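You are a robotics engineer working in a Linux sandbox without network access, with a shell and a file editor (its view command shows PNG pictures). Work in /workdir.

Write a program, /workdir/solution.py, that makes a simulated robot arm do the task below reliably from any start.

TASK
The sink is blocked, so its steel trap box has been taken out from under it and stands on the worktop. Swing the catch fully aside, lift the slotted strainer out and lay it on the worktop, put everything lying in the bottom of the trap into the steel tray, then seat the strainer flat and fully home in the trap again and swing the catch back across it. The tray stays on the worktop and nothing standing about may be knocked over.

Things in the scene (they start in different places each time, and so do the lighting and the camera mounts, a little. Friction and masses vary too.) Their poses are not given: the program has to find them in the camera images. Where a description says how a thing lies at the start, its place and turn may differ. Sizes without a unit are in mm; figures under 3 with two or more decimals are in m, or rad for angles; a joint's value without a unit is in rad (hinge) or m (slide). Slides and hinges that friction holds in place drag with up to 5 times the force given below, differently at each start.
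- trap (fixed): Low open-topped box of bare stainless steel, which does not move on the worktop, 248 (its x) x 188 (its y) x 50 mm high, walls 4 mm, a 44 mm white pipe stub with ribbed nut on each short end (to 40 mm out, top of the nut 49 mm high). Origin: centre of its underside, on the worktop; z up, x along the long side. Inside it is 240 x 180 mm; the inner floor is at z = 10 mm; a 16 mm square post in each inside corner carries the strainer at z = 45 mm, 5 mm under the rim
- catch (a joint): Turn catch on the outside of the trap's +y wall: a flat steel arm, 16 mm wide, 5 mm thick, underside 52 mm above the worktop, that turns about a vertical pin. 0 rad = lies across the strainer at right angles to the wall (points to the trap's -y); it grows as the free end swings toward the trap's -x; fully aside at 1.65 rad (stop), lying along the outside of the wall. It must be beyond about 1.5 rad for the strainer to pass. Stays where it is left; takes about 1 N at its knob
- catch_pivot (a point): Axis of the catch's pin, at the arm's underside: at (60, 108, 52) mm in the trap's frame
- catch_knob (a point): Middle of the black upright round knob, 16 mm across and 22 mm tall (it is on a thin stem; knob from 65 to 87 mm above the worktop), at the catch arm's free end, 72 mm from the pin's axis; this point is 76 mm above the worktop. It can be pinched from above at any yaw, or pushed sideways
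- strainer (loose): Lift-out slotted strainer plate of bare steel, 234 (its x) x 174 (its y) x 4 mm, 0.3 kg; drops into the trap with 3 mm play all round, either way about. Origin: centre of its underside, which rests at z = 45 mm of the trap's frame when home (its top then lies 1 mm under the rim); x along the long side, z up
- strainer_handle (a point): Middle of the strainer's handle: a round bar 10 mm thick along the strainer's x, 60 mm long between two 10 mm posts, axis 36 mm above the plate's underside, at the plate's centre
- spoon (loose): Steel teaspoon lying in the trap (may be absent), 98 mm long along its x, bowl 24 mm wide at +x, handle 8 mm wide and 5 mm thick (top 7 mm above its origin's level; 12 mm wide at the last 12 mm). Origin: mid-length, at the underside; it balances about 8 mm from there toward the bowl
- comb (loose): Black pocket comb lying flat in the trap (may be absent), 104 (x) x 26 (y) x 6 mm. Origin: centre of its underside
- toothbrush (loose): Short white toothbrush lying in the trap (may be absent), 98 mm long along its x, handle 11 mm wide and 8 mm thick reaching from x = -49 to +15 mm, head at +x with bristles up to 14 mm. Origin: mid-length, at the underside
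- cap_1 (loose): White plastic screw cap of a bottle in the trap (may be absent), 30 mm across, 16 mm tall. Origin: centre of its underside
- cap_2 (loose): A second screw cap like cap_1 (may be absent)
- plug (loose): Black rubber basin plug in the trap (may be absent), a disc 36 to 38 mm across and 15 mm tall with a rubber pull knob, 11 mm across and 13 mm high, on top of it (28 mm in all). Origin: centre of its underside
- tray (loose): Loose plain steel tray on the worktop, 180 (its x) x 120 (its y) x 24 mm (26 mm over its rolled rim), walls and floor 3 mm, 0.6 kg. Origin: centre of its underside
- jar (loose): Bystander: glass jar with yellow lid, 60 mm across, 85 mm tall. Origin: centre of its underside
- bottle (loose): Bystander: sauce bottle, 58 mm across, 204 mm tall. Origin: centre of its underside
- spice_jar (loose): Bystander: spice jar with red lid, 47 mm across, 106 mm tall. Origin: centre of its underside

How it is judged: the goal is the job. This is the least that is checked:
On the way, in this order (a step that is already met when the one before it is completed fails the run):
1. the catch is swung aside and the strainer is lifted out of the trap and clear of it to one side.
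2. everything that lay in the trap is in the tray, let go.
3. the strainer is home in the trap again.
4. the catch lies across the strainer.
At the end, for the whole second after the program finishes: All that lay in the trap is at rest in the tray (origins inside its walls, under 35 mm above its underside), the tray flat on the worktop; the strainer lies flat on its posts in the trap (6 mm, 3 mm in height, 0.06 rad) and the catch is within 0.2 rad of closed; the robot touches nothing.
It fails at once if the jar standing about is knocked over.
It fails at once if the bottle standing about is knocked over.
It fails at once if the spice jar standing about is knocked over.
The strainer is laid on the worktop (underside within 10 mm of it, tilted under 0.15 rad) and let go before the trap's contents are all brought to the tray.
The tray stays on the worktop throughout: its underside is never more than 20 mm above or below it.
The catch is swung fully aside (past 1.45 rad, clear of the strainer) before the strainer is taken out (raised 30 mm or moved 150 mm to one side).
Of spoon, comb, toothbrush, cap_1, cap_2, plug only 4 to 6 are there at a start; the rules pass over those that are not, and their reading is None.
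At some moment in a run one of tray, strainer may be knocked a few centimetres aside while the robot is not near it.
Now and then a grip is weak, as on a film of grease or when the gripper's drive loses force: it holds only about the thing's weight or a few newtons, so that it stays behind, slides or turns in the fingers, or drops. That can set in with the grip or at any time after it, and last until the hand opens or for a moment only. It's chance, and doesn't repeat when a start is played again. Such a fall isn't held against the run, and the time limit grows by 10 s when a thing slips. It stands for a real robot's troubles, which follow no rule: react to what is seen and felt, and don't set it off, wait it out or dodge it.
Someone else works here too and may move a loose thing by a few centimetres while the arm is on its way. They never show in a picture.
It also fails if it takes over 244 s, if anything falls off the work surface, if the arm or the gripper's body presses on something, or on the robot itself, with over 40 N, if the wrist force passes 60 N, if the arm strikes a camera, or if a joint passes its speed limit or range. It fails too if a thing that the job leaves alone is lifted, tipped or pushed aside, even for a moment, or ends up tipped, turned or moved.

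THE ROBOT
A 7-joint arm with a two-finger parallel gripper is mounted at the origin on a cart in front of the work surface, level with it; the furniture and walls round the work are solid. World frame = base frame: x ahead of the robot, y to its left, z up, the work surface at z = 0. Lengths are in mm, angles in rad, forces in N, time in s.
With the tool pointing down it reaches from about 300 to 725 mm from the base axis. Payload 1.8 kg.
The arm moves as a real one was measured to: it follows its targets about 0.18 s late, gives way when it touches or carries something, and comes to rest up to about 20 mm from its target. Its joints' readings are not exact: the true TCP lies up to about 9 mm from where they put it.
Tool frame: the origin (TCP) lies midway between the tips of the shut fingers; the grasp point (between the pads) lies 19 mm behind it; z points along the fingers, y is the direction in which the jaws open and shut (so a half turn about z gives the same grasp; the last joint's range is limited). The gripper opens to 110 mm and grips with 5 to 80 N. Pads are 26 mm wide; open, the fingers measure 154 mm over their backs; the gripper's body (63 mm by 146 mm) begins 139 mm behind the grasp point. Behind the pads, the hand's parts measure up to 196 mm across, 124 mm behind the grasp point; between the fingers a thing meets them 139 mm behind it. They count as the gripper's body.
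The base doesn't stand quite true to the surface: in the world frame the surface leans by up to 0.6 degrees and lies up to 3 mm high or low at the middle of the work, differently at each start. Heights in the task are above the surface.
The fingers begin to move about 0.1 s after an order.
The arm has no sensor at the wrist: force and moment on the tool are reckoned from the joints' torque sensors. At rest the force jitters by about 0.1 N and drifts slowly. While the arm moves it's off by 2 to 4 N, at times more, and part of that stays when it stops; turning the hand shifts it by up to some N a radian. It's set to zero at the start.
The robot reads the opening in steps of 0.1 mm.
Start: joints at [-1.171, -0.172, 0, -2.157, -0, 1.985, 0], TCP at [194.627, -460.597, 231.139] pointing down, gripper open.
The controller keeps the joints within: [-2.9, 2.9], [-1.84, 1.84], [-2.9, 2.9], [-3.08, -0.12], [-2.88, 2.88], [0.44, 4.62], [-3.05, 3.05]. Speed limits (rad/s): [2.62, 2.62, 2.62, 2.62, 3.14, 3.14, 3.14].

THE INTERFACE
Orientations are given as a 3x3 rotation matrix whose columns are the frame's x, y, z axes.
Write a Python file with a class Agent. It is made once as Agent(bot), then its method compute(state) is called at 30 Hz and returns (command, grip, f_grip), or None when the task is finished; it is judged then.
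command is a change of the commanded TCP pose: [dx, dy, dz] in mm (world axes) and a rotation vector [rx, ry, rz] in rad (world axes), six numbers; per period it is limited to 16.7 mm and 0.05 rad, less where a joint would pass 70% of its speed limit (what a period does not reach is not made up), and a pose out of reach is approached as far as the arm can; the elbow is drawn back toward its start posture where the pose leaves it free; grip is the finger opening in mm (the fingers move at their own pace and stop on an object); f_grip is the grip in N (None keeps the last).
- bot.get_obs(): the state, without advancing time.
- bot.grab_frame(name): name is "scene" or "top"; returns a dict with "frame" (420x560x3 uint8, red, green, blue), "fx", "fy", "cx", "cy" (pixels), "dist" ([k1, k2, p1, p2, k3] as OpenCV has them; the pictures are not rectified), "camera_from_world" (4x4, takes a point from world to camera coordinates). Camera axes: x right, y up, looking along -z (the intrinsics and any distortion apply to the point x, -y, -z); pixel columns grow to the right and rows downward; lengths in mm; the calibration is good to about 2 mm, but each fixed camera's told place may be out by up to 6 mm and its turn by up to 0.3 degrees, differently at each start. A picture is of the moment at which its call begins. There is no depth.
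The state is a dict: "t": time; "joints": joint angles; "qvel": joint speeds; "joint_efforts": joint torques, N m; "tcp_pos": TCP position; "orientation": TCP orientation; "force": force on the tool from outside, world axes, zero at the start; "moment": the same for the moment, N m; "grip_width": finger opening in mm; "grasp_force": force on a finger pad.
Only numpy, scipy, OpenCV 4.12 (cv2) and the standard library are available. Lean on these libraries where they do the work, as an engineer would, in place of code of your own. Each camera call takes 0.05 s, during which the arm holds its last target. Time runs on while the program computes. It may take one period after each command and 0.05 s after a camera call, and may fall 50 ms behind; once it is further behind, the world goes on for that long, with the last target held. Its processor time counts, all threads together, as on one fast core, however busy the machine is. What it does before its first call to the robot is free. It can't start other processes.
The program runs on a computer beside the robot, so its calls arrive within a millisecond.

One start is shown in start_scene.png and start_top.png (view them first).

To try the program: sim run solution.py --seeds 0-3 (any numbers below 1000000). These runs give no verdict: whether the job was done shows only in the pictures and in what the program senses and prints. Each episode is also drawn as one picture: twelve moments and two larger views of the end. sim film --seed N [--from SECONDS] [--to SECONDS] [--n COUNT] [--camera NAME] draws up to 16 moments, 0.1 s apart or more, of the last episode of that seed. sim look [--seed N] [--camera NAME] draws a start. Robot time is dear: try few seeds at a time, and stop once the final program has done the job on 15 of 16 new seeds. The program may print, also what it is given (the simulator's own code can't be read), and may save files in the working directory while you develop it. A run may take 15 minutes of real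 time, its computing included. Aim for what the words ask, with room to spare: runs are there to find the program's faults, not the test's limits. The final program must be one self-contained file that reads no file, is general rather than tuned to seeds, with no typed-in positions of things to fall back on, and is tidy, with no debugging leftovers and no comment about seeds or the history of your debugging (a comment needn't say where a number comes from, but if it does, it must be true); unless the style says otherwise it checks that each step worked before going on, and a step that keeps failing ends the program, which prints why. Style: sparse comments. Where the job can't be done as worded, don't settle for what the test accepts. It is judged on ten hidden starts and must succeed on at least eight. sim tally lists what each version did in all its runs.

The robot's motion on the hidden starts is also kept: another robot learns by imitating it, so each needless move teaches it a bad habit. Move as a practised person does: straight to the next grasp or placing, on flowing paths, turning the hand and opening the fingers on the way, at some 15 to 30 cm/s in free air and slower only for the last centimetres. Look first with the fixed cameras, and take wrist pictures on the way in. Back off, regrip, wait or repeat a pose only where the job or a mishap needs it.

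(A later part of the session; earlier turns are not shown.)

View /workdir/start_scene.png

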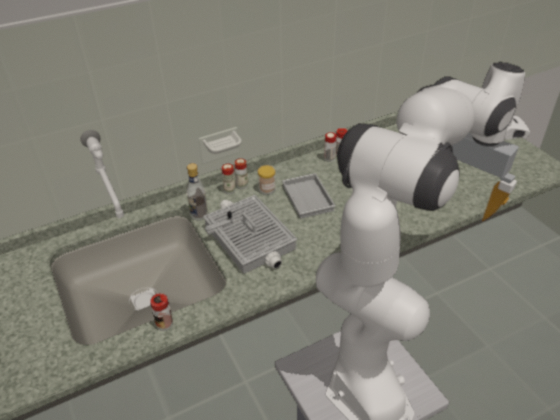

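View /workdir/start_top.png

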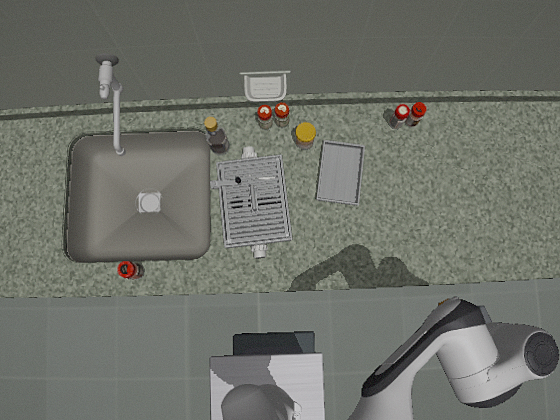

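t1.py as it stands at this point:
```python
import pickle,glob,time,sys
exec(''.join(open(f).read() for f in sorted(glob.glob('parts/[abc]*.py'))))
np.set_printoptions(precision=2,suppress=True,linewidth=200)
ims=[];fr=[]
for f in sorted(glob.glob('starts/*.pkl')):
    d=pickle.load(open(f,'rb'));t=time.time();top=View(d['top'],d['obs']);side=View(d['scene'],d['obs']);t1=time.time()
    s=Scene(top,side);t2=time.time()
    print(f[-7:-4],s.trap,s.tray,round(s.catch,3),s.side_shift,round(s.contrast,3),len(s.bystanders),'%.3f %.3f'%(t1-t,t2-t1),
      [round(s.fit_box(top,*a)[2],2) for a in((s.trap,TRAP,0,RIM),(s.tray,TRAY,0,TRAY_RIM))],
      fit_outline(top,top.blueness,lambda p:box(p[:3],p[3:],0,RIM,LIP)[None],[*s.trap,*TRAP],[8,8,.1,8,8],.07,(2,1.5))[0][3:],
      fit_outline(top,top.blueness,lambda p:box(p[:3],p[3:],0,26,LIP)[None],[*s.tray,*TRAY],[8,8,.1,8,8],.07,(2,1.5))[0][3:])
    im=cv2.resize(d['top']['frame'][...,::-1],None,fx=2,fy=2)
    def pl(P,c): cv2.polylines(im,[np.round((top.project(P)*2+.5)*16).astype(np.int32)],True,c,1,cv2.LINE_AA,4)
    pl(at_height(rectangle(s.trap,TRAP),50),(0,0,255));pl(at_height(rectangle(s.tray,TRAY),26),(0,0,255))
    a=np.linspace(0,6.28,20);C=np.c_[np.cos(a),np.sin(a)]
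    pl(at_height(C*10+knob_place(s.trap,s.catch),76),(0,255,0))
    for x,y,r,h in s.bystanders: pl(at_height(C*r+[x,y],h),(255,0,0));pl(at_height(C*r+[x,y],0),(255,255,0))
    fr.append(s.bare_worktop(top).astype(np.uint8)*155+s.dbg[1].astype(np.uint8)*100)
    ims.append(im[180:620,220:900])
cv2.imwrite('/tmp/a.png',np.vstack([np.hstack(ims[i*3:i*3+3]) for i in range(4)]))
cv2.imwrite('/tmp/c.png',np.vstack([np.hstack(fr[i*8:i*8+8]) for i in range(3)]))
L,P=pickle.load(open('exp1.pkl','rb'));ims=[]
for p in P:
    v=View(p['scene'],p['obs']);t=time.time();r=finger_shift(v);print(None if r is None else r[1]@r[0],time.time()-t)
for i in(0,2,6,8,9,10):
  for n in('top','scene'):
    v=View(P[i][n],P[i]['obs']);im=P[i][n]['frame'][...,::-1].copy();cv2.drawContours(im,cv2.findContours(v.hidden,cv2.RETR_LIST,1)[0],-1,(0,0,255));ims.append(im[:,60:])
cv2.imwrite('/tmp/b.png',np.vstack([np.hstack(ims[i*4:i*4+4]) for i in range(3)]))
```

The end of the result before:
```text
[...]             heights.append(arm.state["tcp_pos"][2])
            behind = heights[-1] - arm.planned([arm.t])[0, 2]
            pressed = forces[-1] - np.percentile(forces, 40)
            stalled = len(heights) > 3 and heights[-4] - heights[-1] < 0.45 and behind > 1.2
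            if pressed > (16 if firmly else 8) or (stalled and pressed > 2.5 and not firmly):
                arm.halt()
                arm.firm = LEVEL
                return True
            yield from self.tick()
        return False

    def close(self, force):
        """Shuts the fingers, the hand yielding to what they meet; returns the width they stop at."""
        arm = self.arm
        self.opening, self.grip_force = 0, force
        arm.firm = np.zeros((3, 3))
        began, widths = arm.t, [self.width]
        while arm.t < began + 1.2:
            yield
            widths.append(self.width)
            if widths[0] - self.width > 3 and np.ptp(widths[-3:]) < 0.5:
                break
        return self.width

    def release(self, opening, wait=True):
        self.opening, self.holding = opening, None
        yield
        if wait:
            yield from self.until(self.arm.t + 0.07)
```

```bash
cd /workdir; cat show.py pics.py; ls pics logs | tail -60; sim tally
```

View /workdir/pics/film_39_5.png

```text
import pickle,sys,numpy as np
np.set_printoptions(precision=1,suppress=True,linewidth=220,floatmode='fixed',sign=' ')
L,P=pickle.load(open('logs/%s.pkl'%sys.argv[1],'rb'));a,b,k=map(float,sys.argv[2:5])
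f=lambda v:' '.join('%6.1f'%x for x in v)
for l in [l for l in L if a<=l['t']<=b][::int(k)]:
    R=l['orientation'];ye=(np.arctan2(R[1,0],R[0,0])-l['ref'][3]+np.pi)%(2*np.pi)-np.pi
    print('%5.2f'%l['t'],f(l['tcp_pos']-l['offset'][:3]),'%5.2f'%l['ref'][3],'|e',f(l['tcp_pos']-l['ref'][:3]),'%3.0f %3.0f %3.0f'%(R[0,2]*1e3,R[1,2]*1e3,ye*1e3),'|F',f(l['force']),'|w %.0f %.1f %.1f'%(l['op'],l['grip_width'],l['grasp_force']),l['where'][-28:])
import pickle,sys,numpy as np,cv2
L,P=pickle.load(open('logs/%s.pkl'%sys.argv[1],'rb'))
a,b=float(sys.argv[2]),float(sys.argv[3]);ims=[]
for n,d,o in P:
  if a<=o['t']<=b and (len(sys.argv)<5 or n==sys.argv[4]):
    im=d['frame'][...,::-1];im=cv2.resize(im[110:320,200:520],None,fx=2,fy=2,interpolation=cv2.INTER_CUBIC) if n=='top' else cv2.resize(im[140:280,170:383],(640,420),interpolation=cv2.INTER_CUBIC)
    cv2.putText(im,'%.1f'%o['t'],(5,20),0,.7,(0,255,255),2);ims.append(im)
ims=ims[:12]
while len(ims)%3:ims.append(ims[0]*0)
cv2.imwrite('/tmp/a.png',np.vstack([np.hstack(ims[i:i+3]) for i in range(0,len(ims),3)]))
logs:
188910.pkl
190734.pkl
190869.pkl
191548.pkl
191857.pkl
192479.pkl
192640.pkl
192971.pkl
195166.pkl

pics:
film_25_1.png
film_26_2.png
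film_30_0.png
film_30_1.png
film_30_11.png
film_30_5.png
film_34_14.png
film_34_17.png
film_34_20.png
film_34_23.png
film_35_0.png
film_39_1.png
film_39_11.png
film_39_20.png
film_39_5.png
look_1.png
look_2.png
part_0_0.png
version 1, probe.py: 2 runs, on seeds 0-1; peak wrist force 0 N, highest fall 0 mm
version 2, probe.py: 22 runs, on seeds 2-23; peak wrist force 0 N, highest fall 0 mm
version 3, exp1.py: 1 runs, on seeds 1; peak wrist force 36 N, highest fall 0 mm
version 4, dev.py: 1 runs, on seeds 2; peak wrist force 9 N, highest fall 4 mm
version 5, dev.py: 4 runs, on seeds 0-1,5,11; peak wrist force 39 N, highest fall 0 mm
version 6, dev.py: 4 runs, on seeds 14,17,20,23; peak wrist force 10 N, highest fall 0 mm
version 7, dev.py: 1 runs, on seeds 0; peak wrist force 11 N, highest fall 1 mm
version 8, dev.py: 4 runs, on seeds 1,5,11,20; peak wrist force 14 N, highest fall 1 mm
The program as it stands hasn't run.
```

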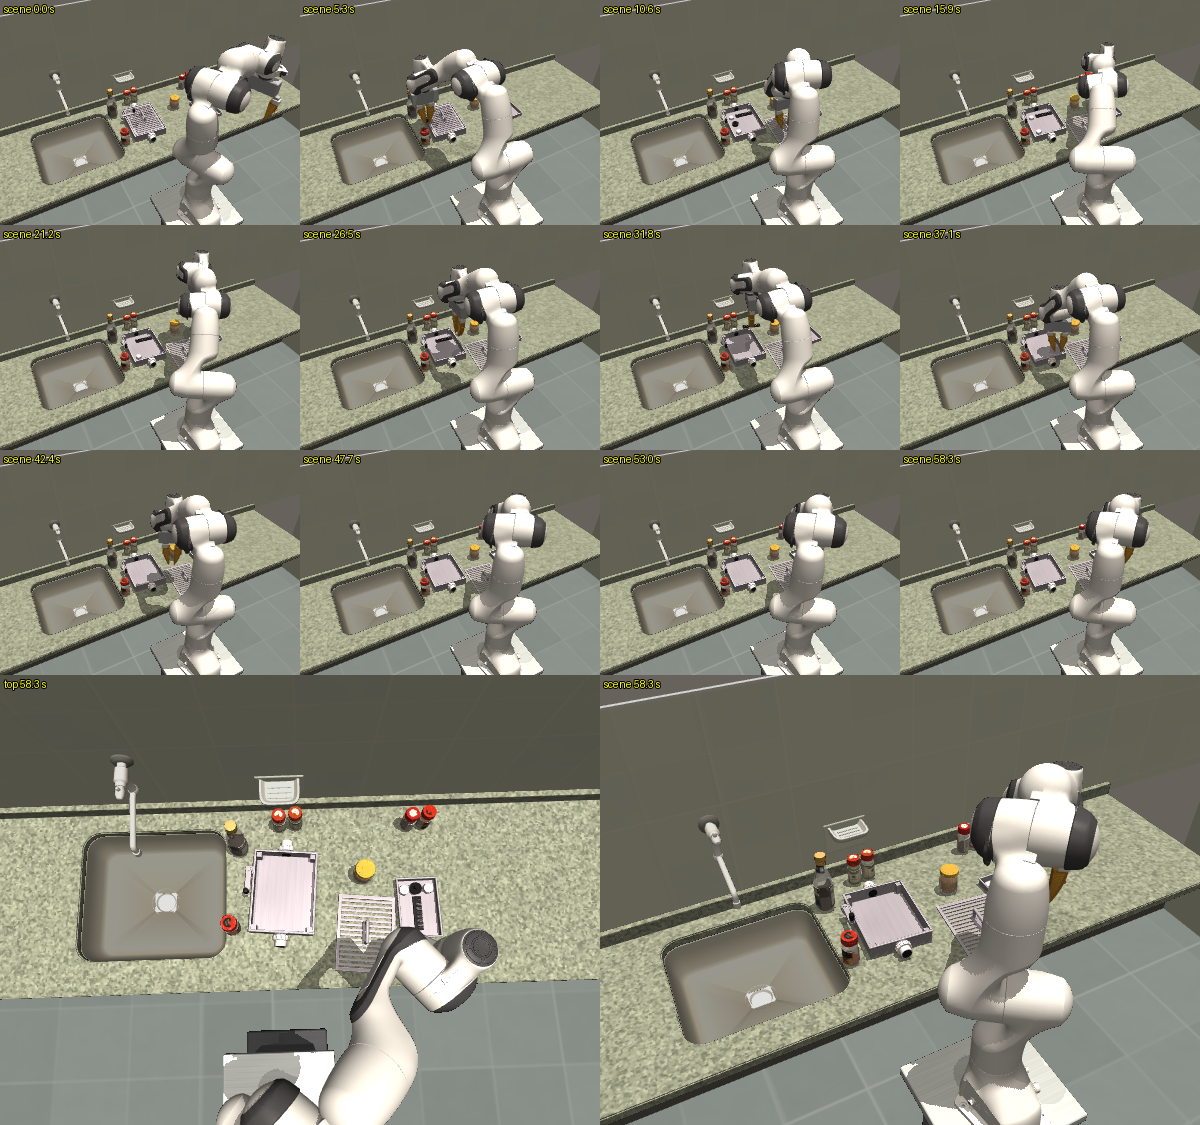

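```bash
cd /workdir; cat > replay.py <<'E'
import glob,pickle,sys,time
exec(''.join(open(f).read() for f in sorted(glob.glob('parts/[abc]*.py'))))
np.set_printoptions(precision=1,suppress=True,linewidth=200)
def load(key):
    L,P=pickle.load(open('logs/%s.pkl'%key,'rb'))
    sc=Scene(View(P[0][1],P[0][2]),View(P[1][1],P[1][2]))
    return L,P,sc
def floor_area(self,view):
    grid, level = self.floor_grid, FLOOR + 8
    floor = self.patch(view, at_height(rectangle(self.trap, np.subtract(TRAP_INSIDE, 4)), FLOOR), level, grid)
    floor &= self.patch(view, at_height(rectangle(self.trap, np.subtract(TRAP_INSIDE, 6)), RIM), level, grid)
    for post in to_world(self.trap, POSTS):
        floor &= ~self.patch(view, box(np.append(post, self.trap[2]), (20, 20), FLOOR, SEAT), level, grid)
    return floor, floor & self.visible(view, grid, level)
def where(L,t): return min(L,key=lambda l:abs(l['t']-t))['where']
E
cat > t1.py <<'E'
from replay import *
rows=[]
for key in sys.argv[1:]:
    L,P,sc=load(key)
    ims=[]
    for n,d,o in P[2:]:
        if n!='top' or o['t']<9: continue
        v=View(d,o); floor,area=floor_area(sc,v)
        if area.sum()<0.6*floor.sum(): continue
        w=where(L,o['t'])
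        if 'seat' in w or 'catch' in w: continue
        DBG.clear()
        it=find_items(v,sc.floor_grid,area,FLOOR,sc.black_level,sc.steel_level)
        b,wh,odd=DBG[0]
        im=v.rectify(v.image,sc.floor_grid,FLOOR+8)[...,::-1].astype(np.uint8)
        o2=cv2.cvtColor(np.clip(odd*2500,0,255).astype(np.uint8),cv2.COLOR_GRAY2BGR); o2[...,2][wh]=255
        ims.append(np.vstack([im,o2]))
        print(key,round(o['t'],1),[(i.kind,round(i.length),round(i.width)) for i in it])
    idx=np.linspace(0,len(ims)-1,7).astype(int)
    rows.append(np.hstack([ims[i] for i in idx]))
cv2.imwrite('/tmp/a.png',cv2.resize(np.vstack(rows),None,fx=1.4,fy=1.4))
E
python t1.py 192640 190734 191548 195166
```

View /tmp/a.png

```text
192640 10.3 [('plug', 37, 37), ('comb', 104, 26), ('cap', 30, 30), ('cap', 30, 30)]
192640 15.9 [('comb', 104, 26), ('cap', 30, 30), ('cap', 30, 30), ('toothbrush', 98, 11)]
192640 22.0 [('comb', 104, 26), ('cap', 30, 30), ('toothbrush', 98, 11)]
192640 28.1 [('comb', 104, 26), ('toothbrush', 98, 11)]
192640 33.6 [('toothbrush', 98, 11)]
192640 39.0 [('toothbrush', 98, 11)]
192640 43.5 [('toothbrush', 98, 11)]
192640 48.1 [('toothbrush', 83, 29)]
192640 52.3 [('toothbrush', 98, 11)]
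192640 56.8 [('toothbrush', 98, 11)]
190734 10.2 [('plug', 37, 37), ('comb', 104, 26), ('cap', 30, 30), ('toothbrush', 75, 11), ('spoon', 98, 9)]
190734 15.4 [('comb', 104, 26), ('cap', 30, 30), ('toothbrush', 98, 11), ('spoon', 98, 9)]
190734 20.5 [('comb', 104, 26), ('cap', 30, 30), ('spoon', 98, 9)]
190734 26.0 [('cap', 30, 30), ('spoon', 98, 9)]
190734 31.3 [('cap', 30, 30)]
190734 37.1 []
190734 37.7 []
190734 39.3 []
191548 10.3 [('plug', 37, 37), ('cap', 30, 30), ('cap', 30, 30), ('spoon', 98, 9)]
191548 11.6 [('plug', 37, 37), ('cap', 30, 30), ('cap', 30, 30), ('spoon', 98, 9)]
191548 17.1 [('cap', 30, 30), ('cap', 30, 30), ('spoon', 98, 9)]
191548 21.9 [('cap', 30, 30), ('spoon', 98, 9)]
191548 27.4 [('cap', 30, 30)]
191548 32.5 []
191548 33.1 []
191548 35.0 []
195166 12.9 [('comb', 104, 26), ('cap', 30, 30), ('cap', 30, 30), ('toothbrush', 98, 11)]
195166 13.7 [('comb', 104, 26), ('cap', 30, 30), ('cap', 30, 30), ('toothbrush', 98, 11)]
195166 19.6 [('comb', 104, 26), ('cap', 30, 30), ('toothbrush', 98, 11)]
195166 24.3 [('comb', 77, 22), ('toothbrush', 98, 11)]
195166 28.8 [('comb', 104, 26)]
195166 33.5 []
195166 34.1 []
195166 35.8 []
```

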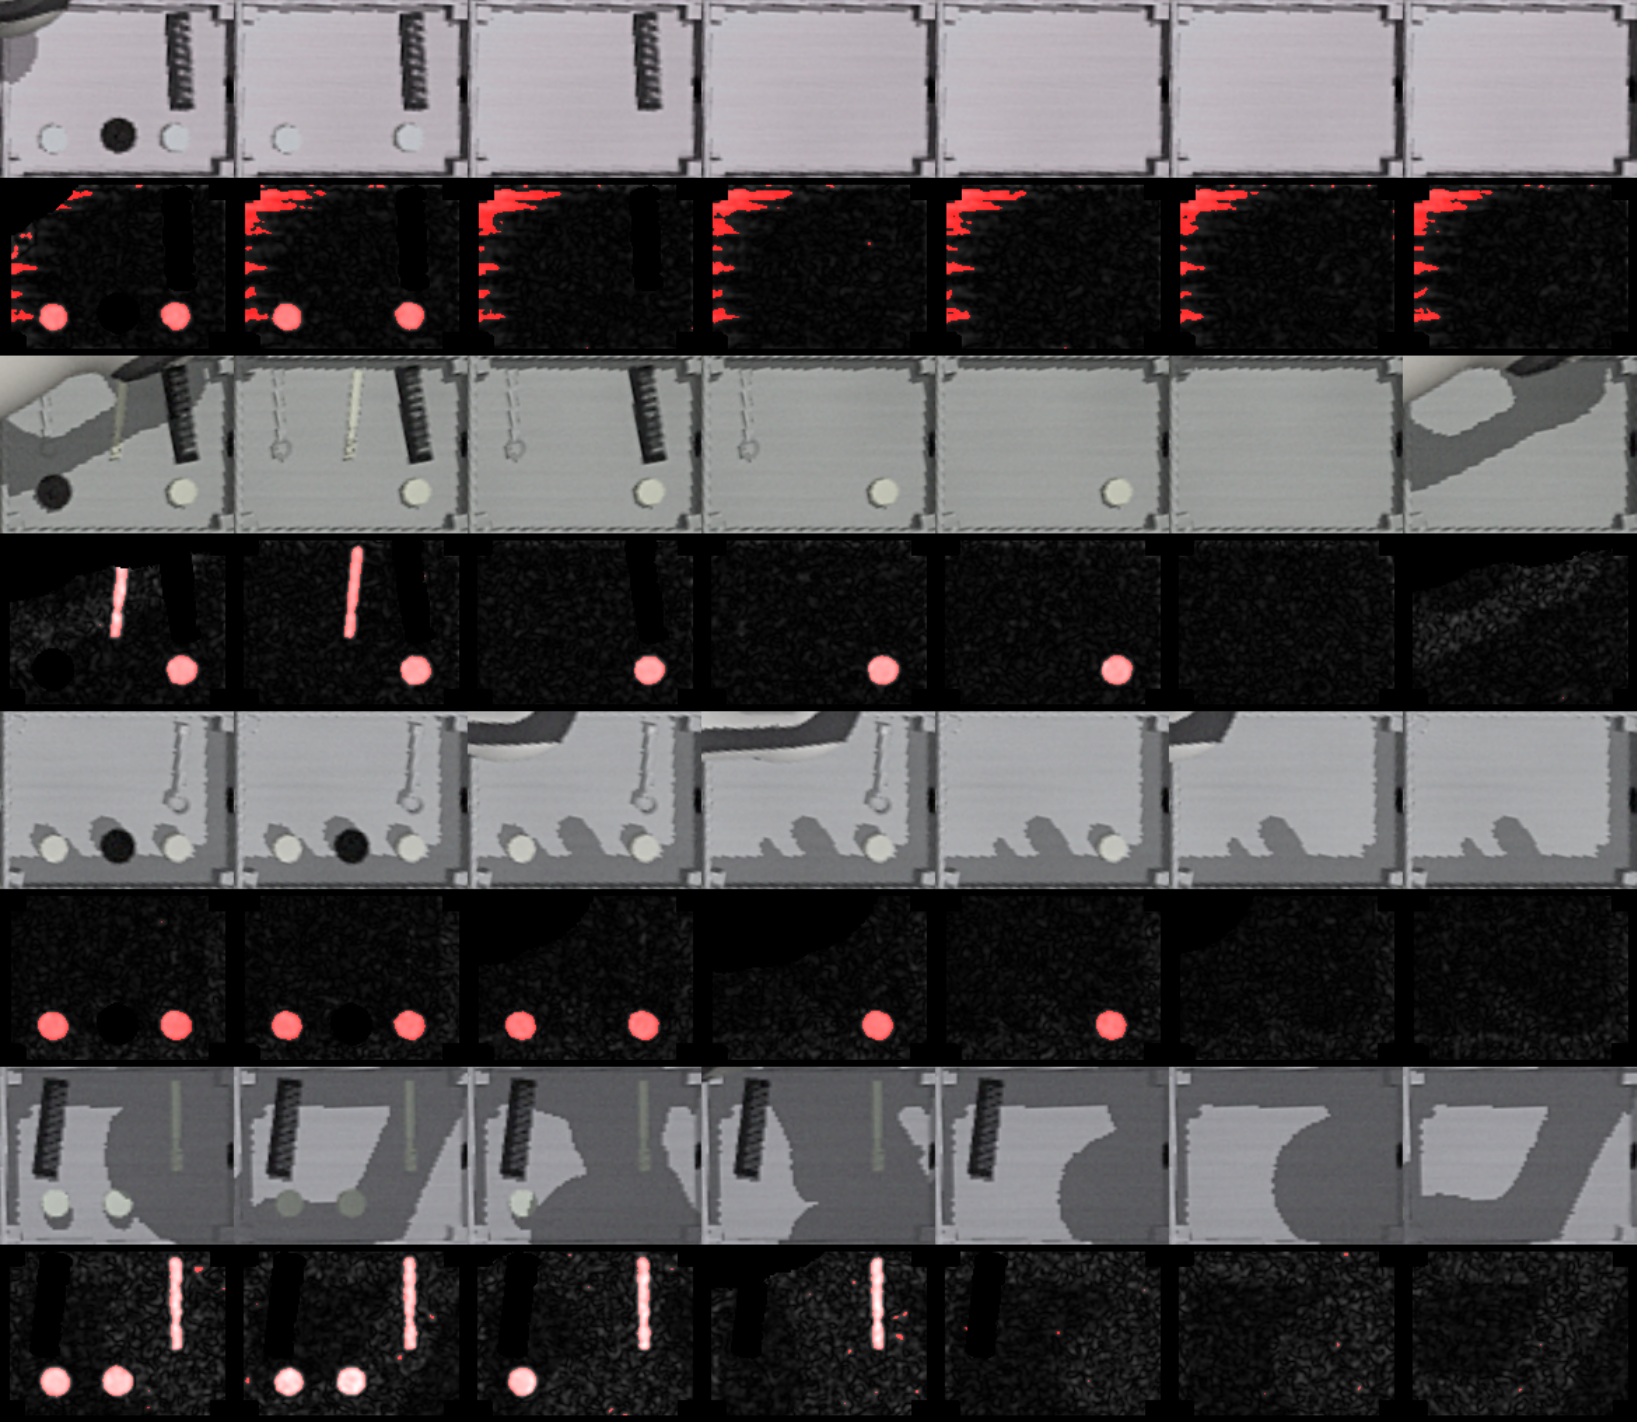

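```bash
cd /workdir; cat > t2.py <<'E'
from replay import *
np.set_printoptions(precision=3)
L,P,sc=load('192640')
n,d,o=[p for p in P if p[0]=='top' and p[2]['t']>15][0]
v=View(d,o); im=cv2.GaussianBlur(v.rectify(v.image,sc.floor_grid,FLOOR+8),(0,0),1.4)
floor,area=floor_area(sc,v); DBG.clear()
find_items(v,sc.floor_grid,area,FLOOR,sc.black_level,sc.steel_level); b,wh,odd=DBG[0]
for p in [(16,20),(16,40),(20,15),(60,12),(60,80),(100,150),(99,37),(97,124)]: print(p,im[p],odd[p])
print(odd[8:40:2,6:70:4])
print(v.image.reshape(-1,3).max(0), np.percentile(v.image.reshape(-1,3),99.5,axis=0))
for f in sorted(glob.glob('starts/*.pkl')):
    s=pickle.load(open(f,'rb')); v=View(s['top'],s['obs']); sc=Scene(v,View(s['scene'],s['obs']))
    g=cv2.GaussianBlur(v.image,(3,3),0)
    pl=v.rectify(v.image,Grid(sc.trap,PLATE,2),RIM).reshape(-1,3)
    print(f,np.percentile(g.reshape(-1,3),99.9,axis=0).round(),np.percentile(pl,80,axis=0).round())
E
python t2.py
```

```text
(16, 20) [190.759 188.966 195.823] 0.028652562
(16, 40) [191.088 186.451 193.388] 0.013754492
(20, 15) [191.381 190.4   196.988] 0.032970354
(60, 12) [191.115 186.708 193.638] 0.014974614
(60, 80) [182.854 176.111 183.447] 0.0042889174
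(100, 150) [183.549 176.551 183.351] 0.0012425921
(99, 37) [190.298 192.919 198.181] 0.052263834
(97, 124) [190.084 192.677 198.169] 0.0519419
[[0.    0.    0.    0.    0.016 0.022 0.019 0.007 0.008 0.014 0.01  0.011 0.009 0.009 0.009 0.007]
 [0.    0.    0.    0.    0.034 0.037 0.032 0.024 0.025 0.025 0.025 0.018 0.016 0.017 0.019 0.013]
 [0.    0.    0.    0.    0.035 0.033 0.031 0.029 0.028 0.025 0.027 0.02  0.016 0.014 0.016 0.014]
 [0.    0.    0.    0.    0.03  0.026 0.022 0.023 0.022 0.021 0.025 0.022 0.017 0.012 0.011 0.009]
 [0.    0.011 0.02  0.032 0.025 0.024 0.018 0.016 0.014 0.014 0.014 0.012 0.009 0.007 0.005 0.002]
 [0.    0.023 0.024 0.032 0.025 0.027 0.024 0.02  0.019 0.018 0.013 0.01  0.006 0.002 0.006 0.004]
 [0.    0.036 0.033 0.035 0.028 0.025 0.026 0.02  0.021 0.02  0.016 0.016 0.015 0.008 0.005 0.005]
 [0.    0.03  0.029 0.031 0.026 0.022 0.023 0.019 0.018 0.015 0.01  0.013 0.015 0.01  0.007 0.003]
 [0.    0.021 0.019 0.016 0.015 0.011 0.013 0.01  0.008 0.004 0.002 0.001 0.003 0.002 0.004 0.002]
 [0.    0.017 0.019 0.012 0.011 0.006 0.007 0.002 0.003 0.002 0.004 0.006 0.006 0.001 0.002 0.004]
 [0.    0.019 0.021 0.013 0.01  0.005 0.008 0.004 0.004 0.006 0.004 0.005 0.007 0.002 0.001 0.005]
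 [0.    0.025 0.022 0.016 0.013 0.009 0.012 0.005 0.009 0.007 0.003 0.002 0.004 0.003 0.004 0.004]
 [0.    0.023 0.016 0.014 0.016 0.012 0.012 0.006 0.01  0.007 0.008 0.003 0.004 0.005 0.002 0.002]
 [0.    0.023 0.016 0.015 0.016 0.009 0.006 0.006 0.006 0.005 0.011 0.007 0.003 0.002 0.004 0.003]
 [0.    0.018 0.014 0.017 0.016 0.009 0.003 0.006 0.002 0.003 0.006 0.004 0.002 0.001 0.003 0.005]
 [0.    0.02  0.017 0.02  0.017 0.015 0.01  0.009 0.001 0.002 0.004 0.003 0.003 0.001 0.003 0.003]]
[216. 217. 226.] [194. 194. 199.]
starts/s00.pkl [208. 207. 206.] [173. 175. 177.]
starts/s01.pkl [199. 197. 190.] [159. 161. 159.]
starts/s02.pkl [209. 208. 205.] [173. 173. 172.]
starts/s03.pkl [201. 201. 203.] [178. 174. 181.]
starts/s04.pkl [195. 195. 197.] [185. 183. 192.]
starts/s05.pkl [193. 192. 197.] [190. 183. 190.]
starts/s06.pkl [175. 173. 175.] [174. 172. 175.]
starts/s07.pkl [182. 182. 182.] [159. 162. 161.]
starts/s08.pkl [196. 200. 207.] [195. 200. 206.]
starts/s09.pkl [199. 197. 197.] [187. 192. 193.]
starts/s10.pkl [209. 208. 210.] [168. 169. 176.]
starts/s11.pkl [197. 196. 195.] [170. 171. 174.]
starts/s12.pkl [203. 203. 203.] [196. 201. 200.]
starts/s13.pkl [200. 206. 206.] [176. 184. 181.]
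starts/s14.pkl [212. 209. 207.] [172. 170. 175.]
starts/s15.pkl [194. 195. 195.] [194. 195. 195.]
starts/s16.pkl [197. 197. 198.] [184. 191. 187.]
starts/s17.pkl [180. 180. 174.] [164. 161. 159.]
starts/s18.pkl [197. 197. 198.] [162. 166. 168.]
starts/s19.pkl [195. 196. 199.] [170. 172. 170.]
starts/s20.pkl [195. 195. 193.] [159. 159. 164.]
starts/s21.pkl [198. 198. 200.] [163. 165. 170.]
starts/s22.pkl [199. 199. 203.] [198. 199. 203.]
starts/s23.pkl [198. 194. 189.] [153. 148. 153.]
```

```bash
cd /workdir; cat > t3.py <<'E'
from replay import *
np.set_printoptions(precision=1)
for key in sys.argv[1:]:
    L,P,sc=load(key); print(key,sc.trap)
    for l in [l for l in L if 'swing_catch' in l['where'] and 'lower' not in l['where'] and 'until' not in l['where']][::3]:
        p=to_local(sc.trap,(l['tcp_pos']-l['offset'][:3])[:2]); r=to_local(sc.trap,(l['ref'][:3]-l['offset'][:3])[:2])
        R=l['orientation']
        print('%.2f'%l['t'],p,r,'ang %.2f'%np.arctan2(*(PIVOT-p)),'F',l['force'][:2]@turn(sc.trap[2]),'w %.1f %.1f'%(l['grip_width'],l['grasp_force']),'yaw %.2f'%(np.arctan2(R[1,0],R[0,0])-sc.trap[2]),l['where'][-20:])
    for n,d,o in P[2:]:
        w=where(L,o['t'])
        if 'close_catch' in w:
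            v=View(d,o)
            if n=='scene': v.eye=v.eye-sc.side_shift
            print(n,o['t'],find_knob(v,sc.trap),w)
    print('start',sc.catch, find_knob((lambda v:(setattr(v,'eye',v.eye-sc.side_shift),v)[1])(View(P[1][1],P[1][2])),sc.trap))
E
python t3.py 190734 191548
```

```text
190734 [544.6 -59.4   0.2]
3.29 [54.8 38.6] [55.9 36.3] ang 0.08 F [3.2 7.2] w 44.0 0.0 yaw -0.00 ch/swing_catch/close
3.39 [54.6 36.7] [56.  36.1] ang 0.08 F [2.7 7.4] w 44.0 0.0 yaw -0.00 ch/swing_catch/close
3.49 [54.9 36.5] [56.  36.1] ang 0.07 F [3.6 6.8] w 18.0 1.6 yaw 0.00 ch/swing_catch/close
3.59 [55.  34.6] [56.  36.1] ang 0.07 F [4.3 8.3] w 13.8 8.0 yaw 0.00 tch/swing_catch/tick
3.69 [54.9 34.5] [56.  36.1] ang 0.07 F [4.3 7.9] w 13.8 8.0 yaw 0.00 tch/swing_catch/tick
3.79 [54.8 34.6] [56.  36.1] ang 0.07 F [4.8 8.7] w 13.8 8.0 yaw -0.00 tch/swing_catch/tick
3.89 [54.7 34.6] [54.7 36.2] ang 0.07 F [6.4 8.2] w 13.8 8.0 yaw -0.00 tch/swing_catch/tick
3.99 [53.6 34.8] [49.7 36.7] ang 0.09 F [7.1 6.3] w 13.8 8.0 yaw -0.00 tch/swing_catch/tick
4.09 [46.8 35.7] [41.1 38.5] ang 0.18 F [8.9 5.3] w 13.8 8.0 yaw -0.00 tch/swing_catch/tick
4.19 [34.4 38.4] [30.8 42.2] ang 0.35 F [7.3 3.4] w 13.8 8.0 yaw -0.00 tch/swing_catch/tick
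4.29 [22.6 42.7] [21.2 47.4] ang 0.52 F [6.4 4.8] w 13.8 8.0 yaw -0.00 tch/swing_catch/tick
4.39 [13.6 47.6] [12.4 54. ] ang 0.66 F [5.6 1.9] w 13.8 8.0 yaw 0.00 tch/swing_catch/tick
4.49 [ 5.2 53.6] [ 4.7 61.9] ang 0.79 F [6. 1.] w 13.8 8.0 yaw 0.00 tch/swing_catch/tick
4.59 [-3.4 61.7] [-1.7 70.8] ang 0.94 F [2.8 1.1] w 13.8 8.0 yaw 0.00 tch/swing_catch/tick
4.69 [-10.8  71.3] [-6.6 80.6] ang 1.09 F [2.2 0.8] w 13.8 8.0 yaw -0.00 tch/swing_catch/tick
4.79 [-16.4  81.4] [-10.   91.1] ang 1.24 F [1.1 0.6] w 13.8 8.0 yaw -0.00 tch/swing_catch/tick
4.89 [-19.5  92. ] [-11.7 101.3] ang 1.37 F [-0.4  1.4] w 13.7 8.0 yaw -0.00 tch/swing_catch/tick
4.99 [-19.6 101.5] [-12.  108.6] ang 1.49 F [-0.5  2.3] w 13.8 8.0 yaw -0.00 tch/swing_catch/tick
5.09 [-19.1 107.2] [-11.9 111.8] ang 1.56 F [-1.2  3.6] w 13.8 8.0 yaw 0.00 tch/swing_catch/tick
5.19 [-18.9 108.8] [-11.9 112.3] ang 1.58 F [-0.9  3.5] w 13.8 8.0 yaw 0.00 /swing_catch/release
43.89 [-14.7 108.8] [-12.  108.7] ang 1.58 F [3.2 6.3] w 44.0 0.0 yaw 0.00 ch/swing_catch/close
43.99 [-13.7 108.3] [-12.  108.7] ang 1.58 F [2.6 6.7] w 29.8 0.0 yaw -0.00 ch/swing_catch/close
44.09 [-13.6 108.5] [-12.  108.7] ang 1.58 F [2.7 7. ] w 13.8 8.0 yaw -0.00 ch/swing_catch/close
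44.19 [-13.5 108.5] [-12.  108.7] ang 1.58 F [2.6 6.7] w 13.8 8.0 yaw 0.00 tch/swing_catch/tick
44.29 [-13.5 108.5] [-12.  108.7] ang 1.58 F [2.9 7.3] w 13.8 8.0 yaw 0.00 tch/swing_catch/tick
44.39 [-13.5 108.2] [-12.  108.1] ang 1.57 F [ 2.7 10.4] w 13.8 8.0 yaw 0.00 tch/swing_catch/tick
44.49 [-13.6 106.4] [-11.9 104.5] ang 1.55 F [ 3.  11.7] w 13.8 8.0 yaw -0.00 tch/swing_catch/tick
44.59 [-13.1 100.4] [-11.1  96.9] ang 1.47 F [ 1.8 12.6] w 13.8 8.0 yaw 0.00 tch/swing_catch/tick
44.69 [-11.1  91.8] [-8.8 86.7] ang 1.35 F [ 0.8 11.9] w 13.8 8.0 yaw 0.00 tch/swing_catch/tick
44.79 [-7.7 82.6] [-4.7 76.4] ang 1.21 F [ 1.7 12.6] w 13.8 8.0 yaw 0.01 tch/swing_catch/tick
44.89 [-2.4 72.7] [ 0.8 67. ] ang 1.06 F [ 0.9 10.8] w 13.8 8.0 yaw 0.00 tch/swing_catch/tick
44.99 [ 4.8 63.1] [ 7.8 58.4] ang 0.89 F [ 0.4 10.7] w 13.8 8.0 yaw 0.00 tch/swing_catch/tick
45.09 [13.1 54.8] [15.9 51.1] ang 0.72 F [-0.5  9.9] w 13.8 8.0 yaw -0.00 tch/swing_catch/tick
45.19 [21.9 48.1] [25.1 45. ] ang 0.57 F [-0.6 10.4] w 13.8 8.0 yaw -0.00 tch/swing_catch/tick
45.29 [31.5 42.7] [35.1 40.4] ang 0.41 F [-0.5  9. ] w 13.8 8.0 yaw -0.00 tch/swing_catch/tick
45.39 [41.7 38.4] [45.6 37.5] ang 0.26 F [0.3 7.8] w 13.8 8.0 yaw -0.01 tch/swing_catch/tick
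45.49 [51.3 35.7] [54.8 36.2] ang 0.12 F [-1.   7.5] w 13.8 8.0 yaw -0.01 tch/swing_catch/tick
45.59 [57.4 34.5] [60.4 36. ] ang 0.04 F [-0.5  8.2] w 13.8 8.0 yaw -0.01 tch/swing_catch/tick
45.69 [59.  34.3] [62.1 36. ] ang 0.01 F [-1.1  8.3] w 13.8 8.0 yaw -0.01 tch/swing_catch/tick
47.71 [48.  36.9] [48.2 37. ] ang 0.17 F [4.2 7.3] w 44.0 0.0 yaw 0.00 ch/swing_catch/close
47.81 [48.4 36.8] [48.2 37. ] ang 0.16 F [4.1 7.5] w 44.0 0.0 yaw 0.00 ch/swing_catch/close
47.91 [48.9 36.8] [48.2 37. ] ang 0.15 F [3.5 4.9] w 18.0 3.9 yaw 0.00 ch/swing_catch/close
48.01 [48.9 34.7] [48.2 37. ] ang 0.15 F [3.1 6.5] w 13.8 8.0 yaw 0.00 tch/swing_catch/tick
48.11 [48.9 34.7] [48.2 37. ] ang 0.15 F [3.7 7.3] w 13.8 8.0 yaw 0.00 tch/swing_catch/tick
48.21 [48.9 34.6] [48.2 37. ] ang 0.15 F [3.9 7.2] w 13.8 8.0 yaw 0.00 tch/swing_catch/tick
48.31 [49.1 34.6] [49.5 36.8] ang 0.15 F [1.8 7.4] w 13.8 8.0 yaw 0.00 tch/swing_catch/tick
48.41 [49.4 34.6] [53.7 36.3] ang 0.14 F [0.8 6.8] w 13.8 8.0 yaw 0.00 tch/swing_catch/tick
48.51 [52.1 34.2] [58.8 36. ] ang 0.11 F [-0.  6.] w 13.8 8.0 yaw 0.00 tch/swing_catch/tick
48.61 [55.8 34. ] [61.7 36. ] ang 0.06 F [-1.1  6.5] w 13.8 8.0 yaw 0.00 tch/swing_catch/tick
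48.71 [56. 34.] [62.2 36. ] ang 0.05 F [-1.4  6.9] w 13.8 8.0 yaw 0.00 /swing_catch/release
scene 46.725 0.16500000000000045 persist/close_catch/find_catch/rise/until/tick
scene 49.675 0.060000000000000324 persist/close_catch/find_catch/rise/until/tick
start 0.05500000000000031 0.07000000000000034
191548 [609.3 -44.   -0.2]
3.48 [55.9 36.7] [57.3 36. ] ang 0.06 F [2.4 1.4] w 44.0 0.0 yaw -0.01 ch/swing_catch/close
3.58 [56.3 34.5] [57.5 36. ] ang 0.05 F [ 2.6 -0.2] w 44.0 0.0 yaw -0.01 ch/swing_catch/close
3.68 [56.5 33.9] [57.5 36. ] ang 0.05 F [1.9 4.4] w 18.0 5.8 yaw -0.01 ch/swing_catch/close
3.78 [56.6 36.2] [57.5 36. ] ang 0.05 F [3.5 2.8] w 13.8 8.0 yaw -0.00 tch/swing_catch/tick
3.88 [56.6 36.3] [57.5 36. ] ang 0.05 F [3.3 2.4] w 13.8 8.0 yaw -0.00 tch/swing_catch/tick
3.98 [56.6 36.4] [57.5 36. ] ang 0.05 F [2.7 2.2] w 13.8 8.0 yaw -0.00 tch/swing_catch/tick
4.08 [55.9 36.4] [56.1 36.1] ang 0.06 F [4.4 1. ] w 13.8 8.0 yaw -0.00 tch/swing_catch/tick
4.18 [53.1 36.8] [51.2 36.5] ang 0.10 F [5.3 0.2] w 13.8 8.0 yaw -0.01 tch/swing_catch/tick
4.28 [45.8 37.8] [42.4 38.2] ang 0.20 F [5.2 0.2] w 13.8 8.0 yaw -0.01 tch/swing_catch/tick
4.38 [35.1 40.2] [32.2 41.6] ang 0.35 F [ 5.6 -1.2] w 13.8 8.0 yaw -0.00 tch/swing_catch/tick
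4.48 [24.  44.1] [22.4 46.6] ang 0.51 F [ 4.8 -0.9] w 13.8 8.0 yaw 0.00 tch/swing_catch/tick
4.58 [14.  49.4] [13.5 53.1] ang 0.67 F [ 4.4 -2.4] w 13.8 8.0 yaw 0.01 tch/swing_catch/tick
4.68 [ 5.3 55.5] [ 5.7 60.8] ang 0.81 F [ 3.6 -3.2] w 13.8 8.0 yaw 0.00 tch/swing_catch/tick
4.78 [-2.5 62.8] [-0.9 69.6] ang 0.94 F [ 3.  -2.4] w 13.8 8.0 yaw 0.00 tch/swing_catch/tick
4.88 [-9.4 71.2] [-6.  79.3] ang 1.08 F [ 1.8 -2.9] w 13.8 8.0 yaw 0.00 tch/swing_catch/tick
4.98 [-14.5  80.7] [-9.6 89.7] ang 1.22 F [-0.5 -4.4] w 13.8 8.0 yaw 0.00 tch/swing_catch/tick
5.08 [-17.2  91.5] [-11.6 100.1] ang 1.36 F [-0.5 -3.8] w 13.8 8.0 yaw -0.00 tch/swing_catch/tick
5.18 [-19.3 100.5] [-12.  107.9] ang 1.48 F [-0.2 -2.9] w 13.8 8.0 yaw 0.00 tch/swing_catch/tick
5.28 [-19.1 105.8] [-11.9 111.6] ang 1.54 F [-0.3 -1.5] w 13.8 8.0 yaw 0.00 tch/swing_catch/tick
5.38 [-18.9 107.6] [-11.9 112.3] ang 1.57 F [-1.7 -2.5] w 13.8 8.0 yaw 0.00 tch/swing_catch/tick
40.20 [-14.  107.7] [-12.  107.9] ang 1.57 F [2.1 1.4] w 44.0 0.0 yaw 0.00 ch/swing_catch/close
40.30 [-12.8 107.4] [-12.  107.9] ang 1.56 F [2.2 1.1] w 39.2 0.0 yaw -0.00 ch/swing_catch/close
40.40 [-12.5 107.8] [-12.  107.9] ang 1.57 F [1.4 0.4] w 13.8 8.0 yaw 0.00 ch/swing_catch/close
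40.50 [-12.5 107.8] [-12.  107.9] ang 1.57 F [0.5 1.1] w 13.8 8.0 yaw 0.00 tch/swing_catch/tick
40.60 [-12.4 107.7] [-12.  107.9] ang 1.57 F [1.1 1. ] w 13.8 8.0 yaw 0.00 tch/swing_catch/tick
40.70 [-12.4 107.6] [-12.  107.7] ang 1.57 F [0.7 2.6] w 13.8 8.0 yaw 0.00 tch/swing_catch/tick
40.80 [-12.3 106. ] [-11.9 105.3] ang 1.54 F [1.3 3. ] w 13.8 8.0 yaw -0.00 tch/swing_catch/tick
40.90 [-11.9 100.7] [-11.4  99. ] ang 1.47 F [1.  4.4] w 13.8 8.0 yaw 0.00 tch/swing_catch/tick
41.00 [-10.8  93.5] [-9.5 89.3] ang 1.37 F [-0.6  3.5] w 13.8 8.0 yaw 0.00 tch/swing_catch/tick
41.10 [-8.  83.9] [-5.9 79. ] ang 1.23 F [0.4 4.2] w 13.8 8.0 yaw 0.00 tch/swing_catch/tick
41.20 [-3.  72.1] [-0.7 69.3] ang 1.05 F [0.6 3.4] w 13.8 8.0 yaw 0.00 tch/swing_catch/tick
41.30 [ 3.7 63.1] [ 5.9 60.5] ang 0.90 F [-0.5  3.3] w 13.8 8.0 yaw 0.00 tch/swing_catch/tick
41.40 [10.5 56.7] [13.8 52.8] ang 0.77 F [-1.6  3.7] w 13.8 8.0 yaw 0.00 tch/swing_catch/tick
41.50 [18.9 50.4] [22.7 46.4] ang 0.62 F [-2.6  3.7] w 13.8 8.0 yaw 0.00 tch/swing_catch/tick
41.60 [29.4 44.7] [32.5 41.5] ang 0.45 F [-1.5  3.5] w 13.8 8.0 yaw -0.00 tch/swing_catch/tick
41.70 [39.3 40.8] [42.9 38.1] ang 0.30 F [-2.3  2.5] w 13.8 8.0 yaw -0.00 tch/swing_catch/tick
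41.80 [47.7 38.5] [52.8 36.4] ang 0.18 F [-3.1  1.7] w 13.8 8.0 yaw -0.00 tch/swing_catch/tick
41.90 [54.  37.4] [59.3 36. ] ang 0.08 F [-2.8  1.8] w 13.8 8.0 yaw -0.00 tch/swing_catch/tick
42.00 [57. 37.] [61.9 36. ] ang 0.04 F [-4.3  2.8] w 13.8 8.0 yaw -0.00 tch/swing_catch/tick
42.10 [57.1 37. ] [62.2 36. ] ang 0.04 F [-4.7  2.9] w 13.8 8.0 yaw -0.00 /swing_catch/release
44.12 [48.1 39.2] [47.5 37.1] ang 0.17 F [2.  2.1] w 44.0 0.3 yaw 0.00 ch/swing_catch/close
44.22 [48.3 39.1] [47.5 37.1] ang 0.17 F [1.6 0.3] w 29.8 0.0 yaw 0.00 ch/swing_catch/close
44.32 [48.1 37.5] [47.5 37.1] ang 0.17 F [ 1.  -0.8] w 13.8 8.0 yaw 0.00 ch/swing_catch/close
44.42 [48.2 37.5] [47.5 37.1] ang 0.17 F [ 0.9 -0.7] w 13.8 8.0 yaw 0.00 tch/swing_catch/tick
44.52 [48.1 37.5] [47.5 37.1] ang 0.17 F [ 0.9 -0.3] w 13.8 8.0 yaw 0.00 tch/swing_catch/tick
44.62 [48.3 37.5] [48.1 37. ] ang 0.16 F [-0.3  0.1] w 13.8 8.0 yaw 0.00 tch/swing_catch/tick
44.72 [48.4 37.4] [51.4 36.5] ang 0.16 F [-0.8  0.6] w 13.8 8.0 yaw 0.00 tch/swing_catch/tick
44.82 [48.8 37.2] [56.8 36.1] ang 0.16 F [-2.8  0.1] w 13.8 8.0 yaw 0.00 tch/swing_catch/tick
44.92 [52.1 36.9] [61. 36.] ang 0.11 F [-4.  -0.7] w 13.8 8.0 yaw 0.00 tch/swing_catch/tick
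45.02 [53.6 36.9] [62.1 36. ] ang 0.09 F [-4.3 -0.9] w 13.8 8.0 yaw 0.00 tch/swing_catch/tick
scene 43.0667 0.17500000000000043 persist/close_catch/find_catch/rise/until/tick
scene 46.0167 0.11000000000000038 persist/close_catch/find_catch/rise/until/tick
start 0.03500000000000031 0.10000000000000038
```

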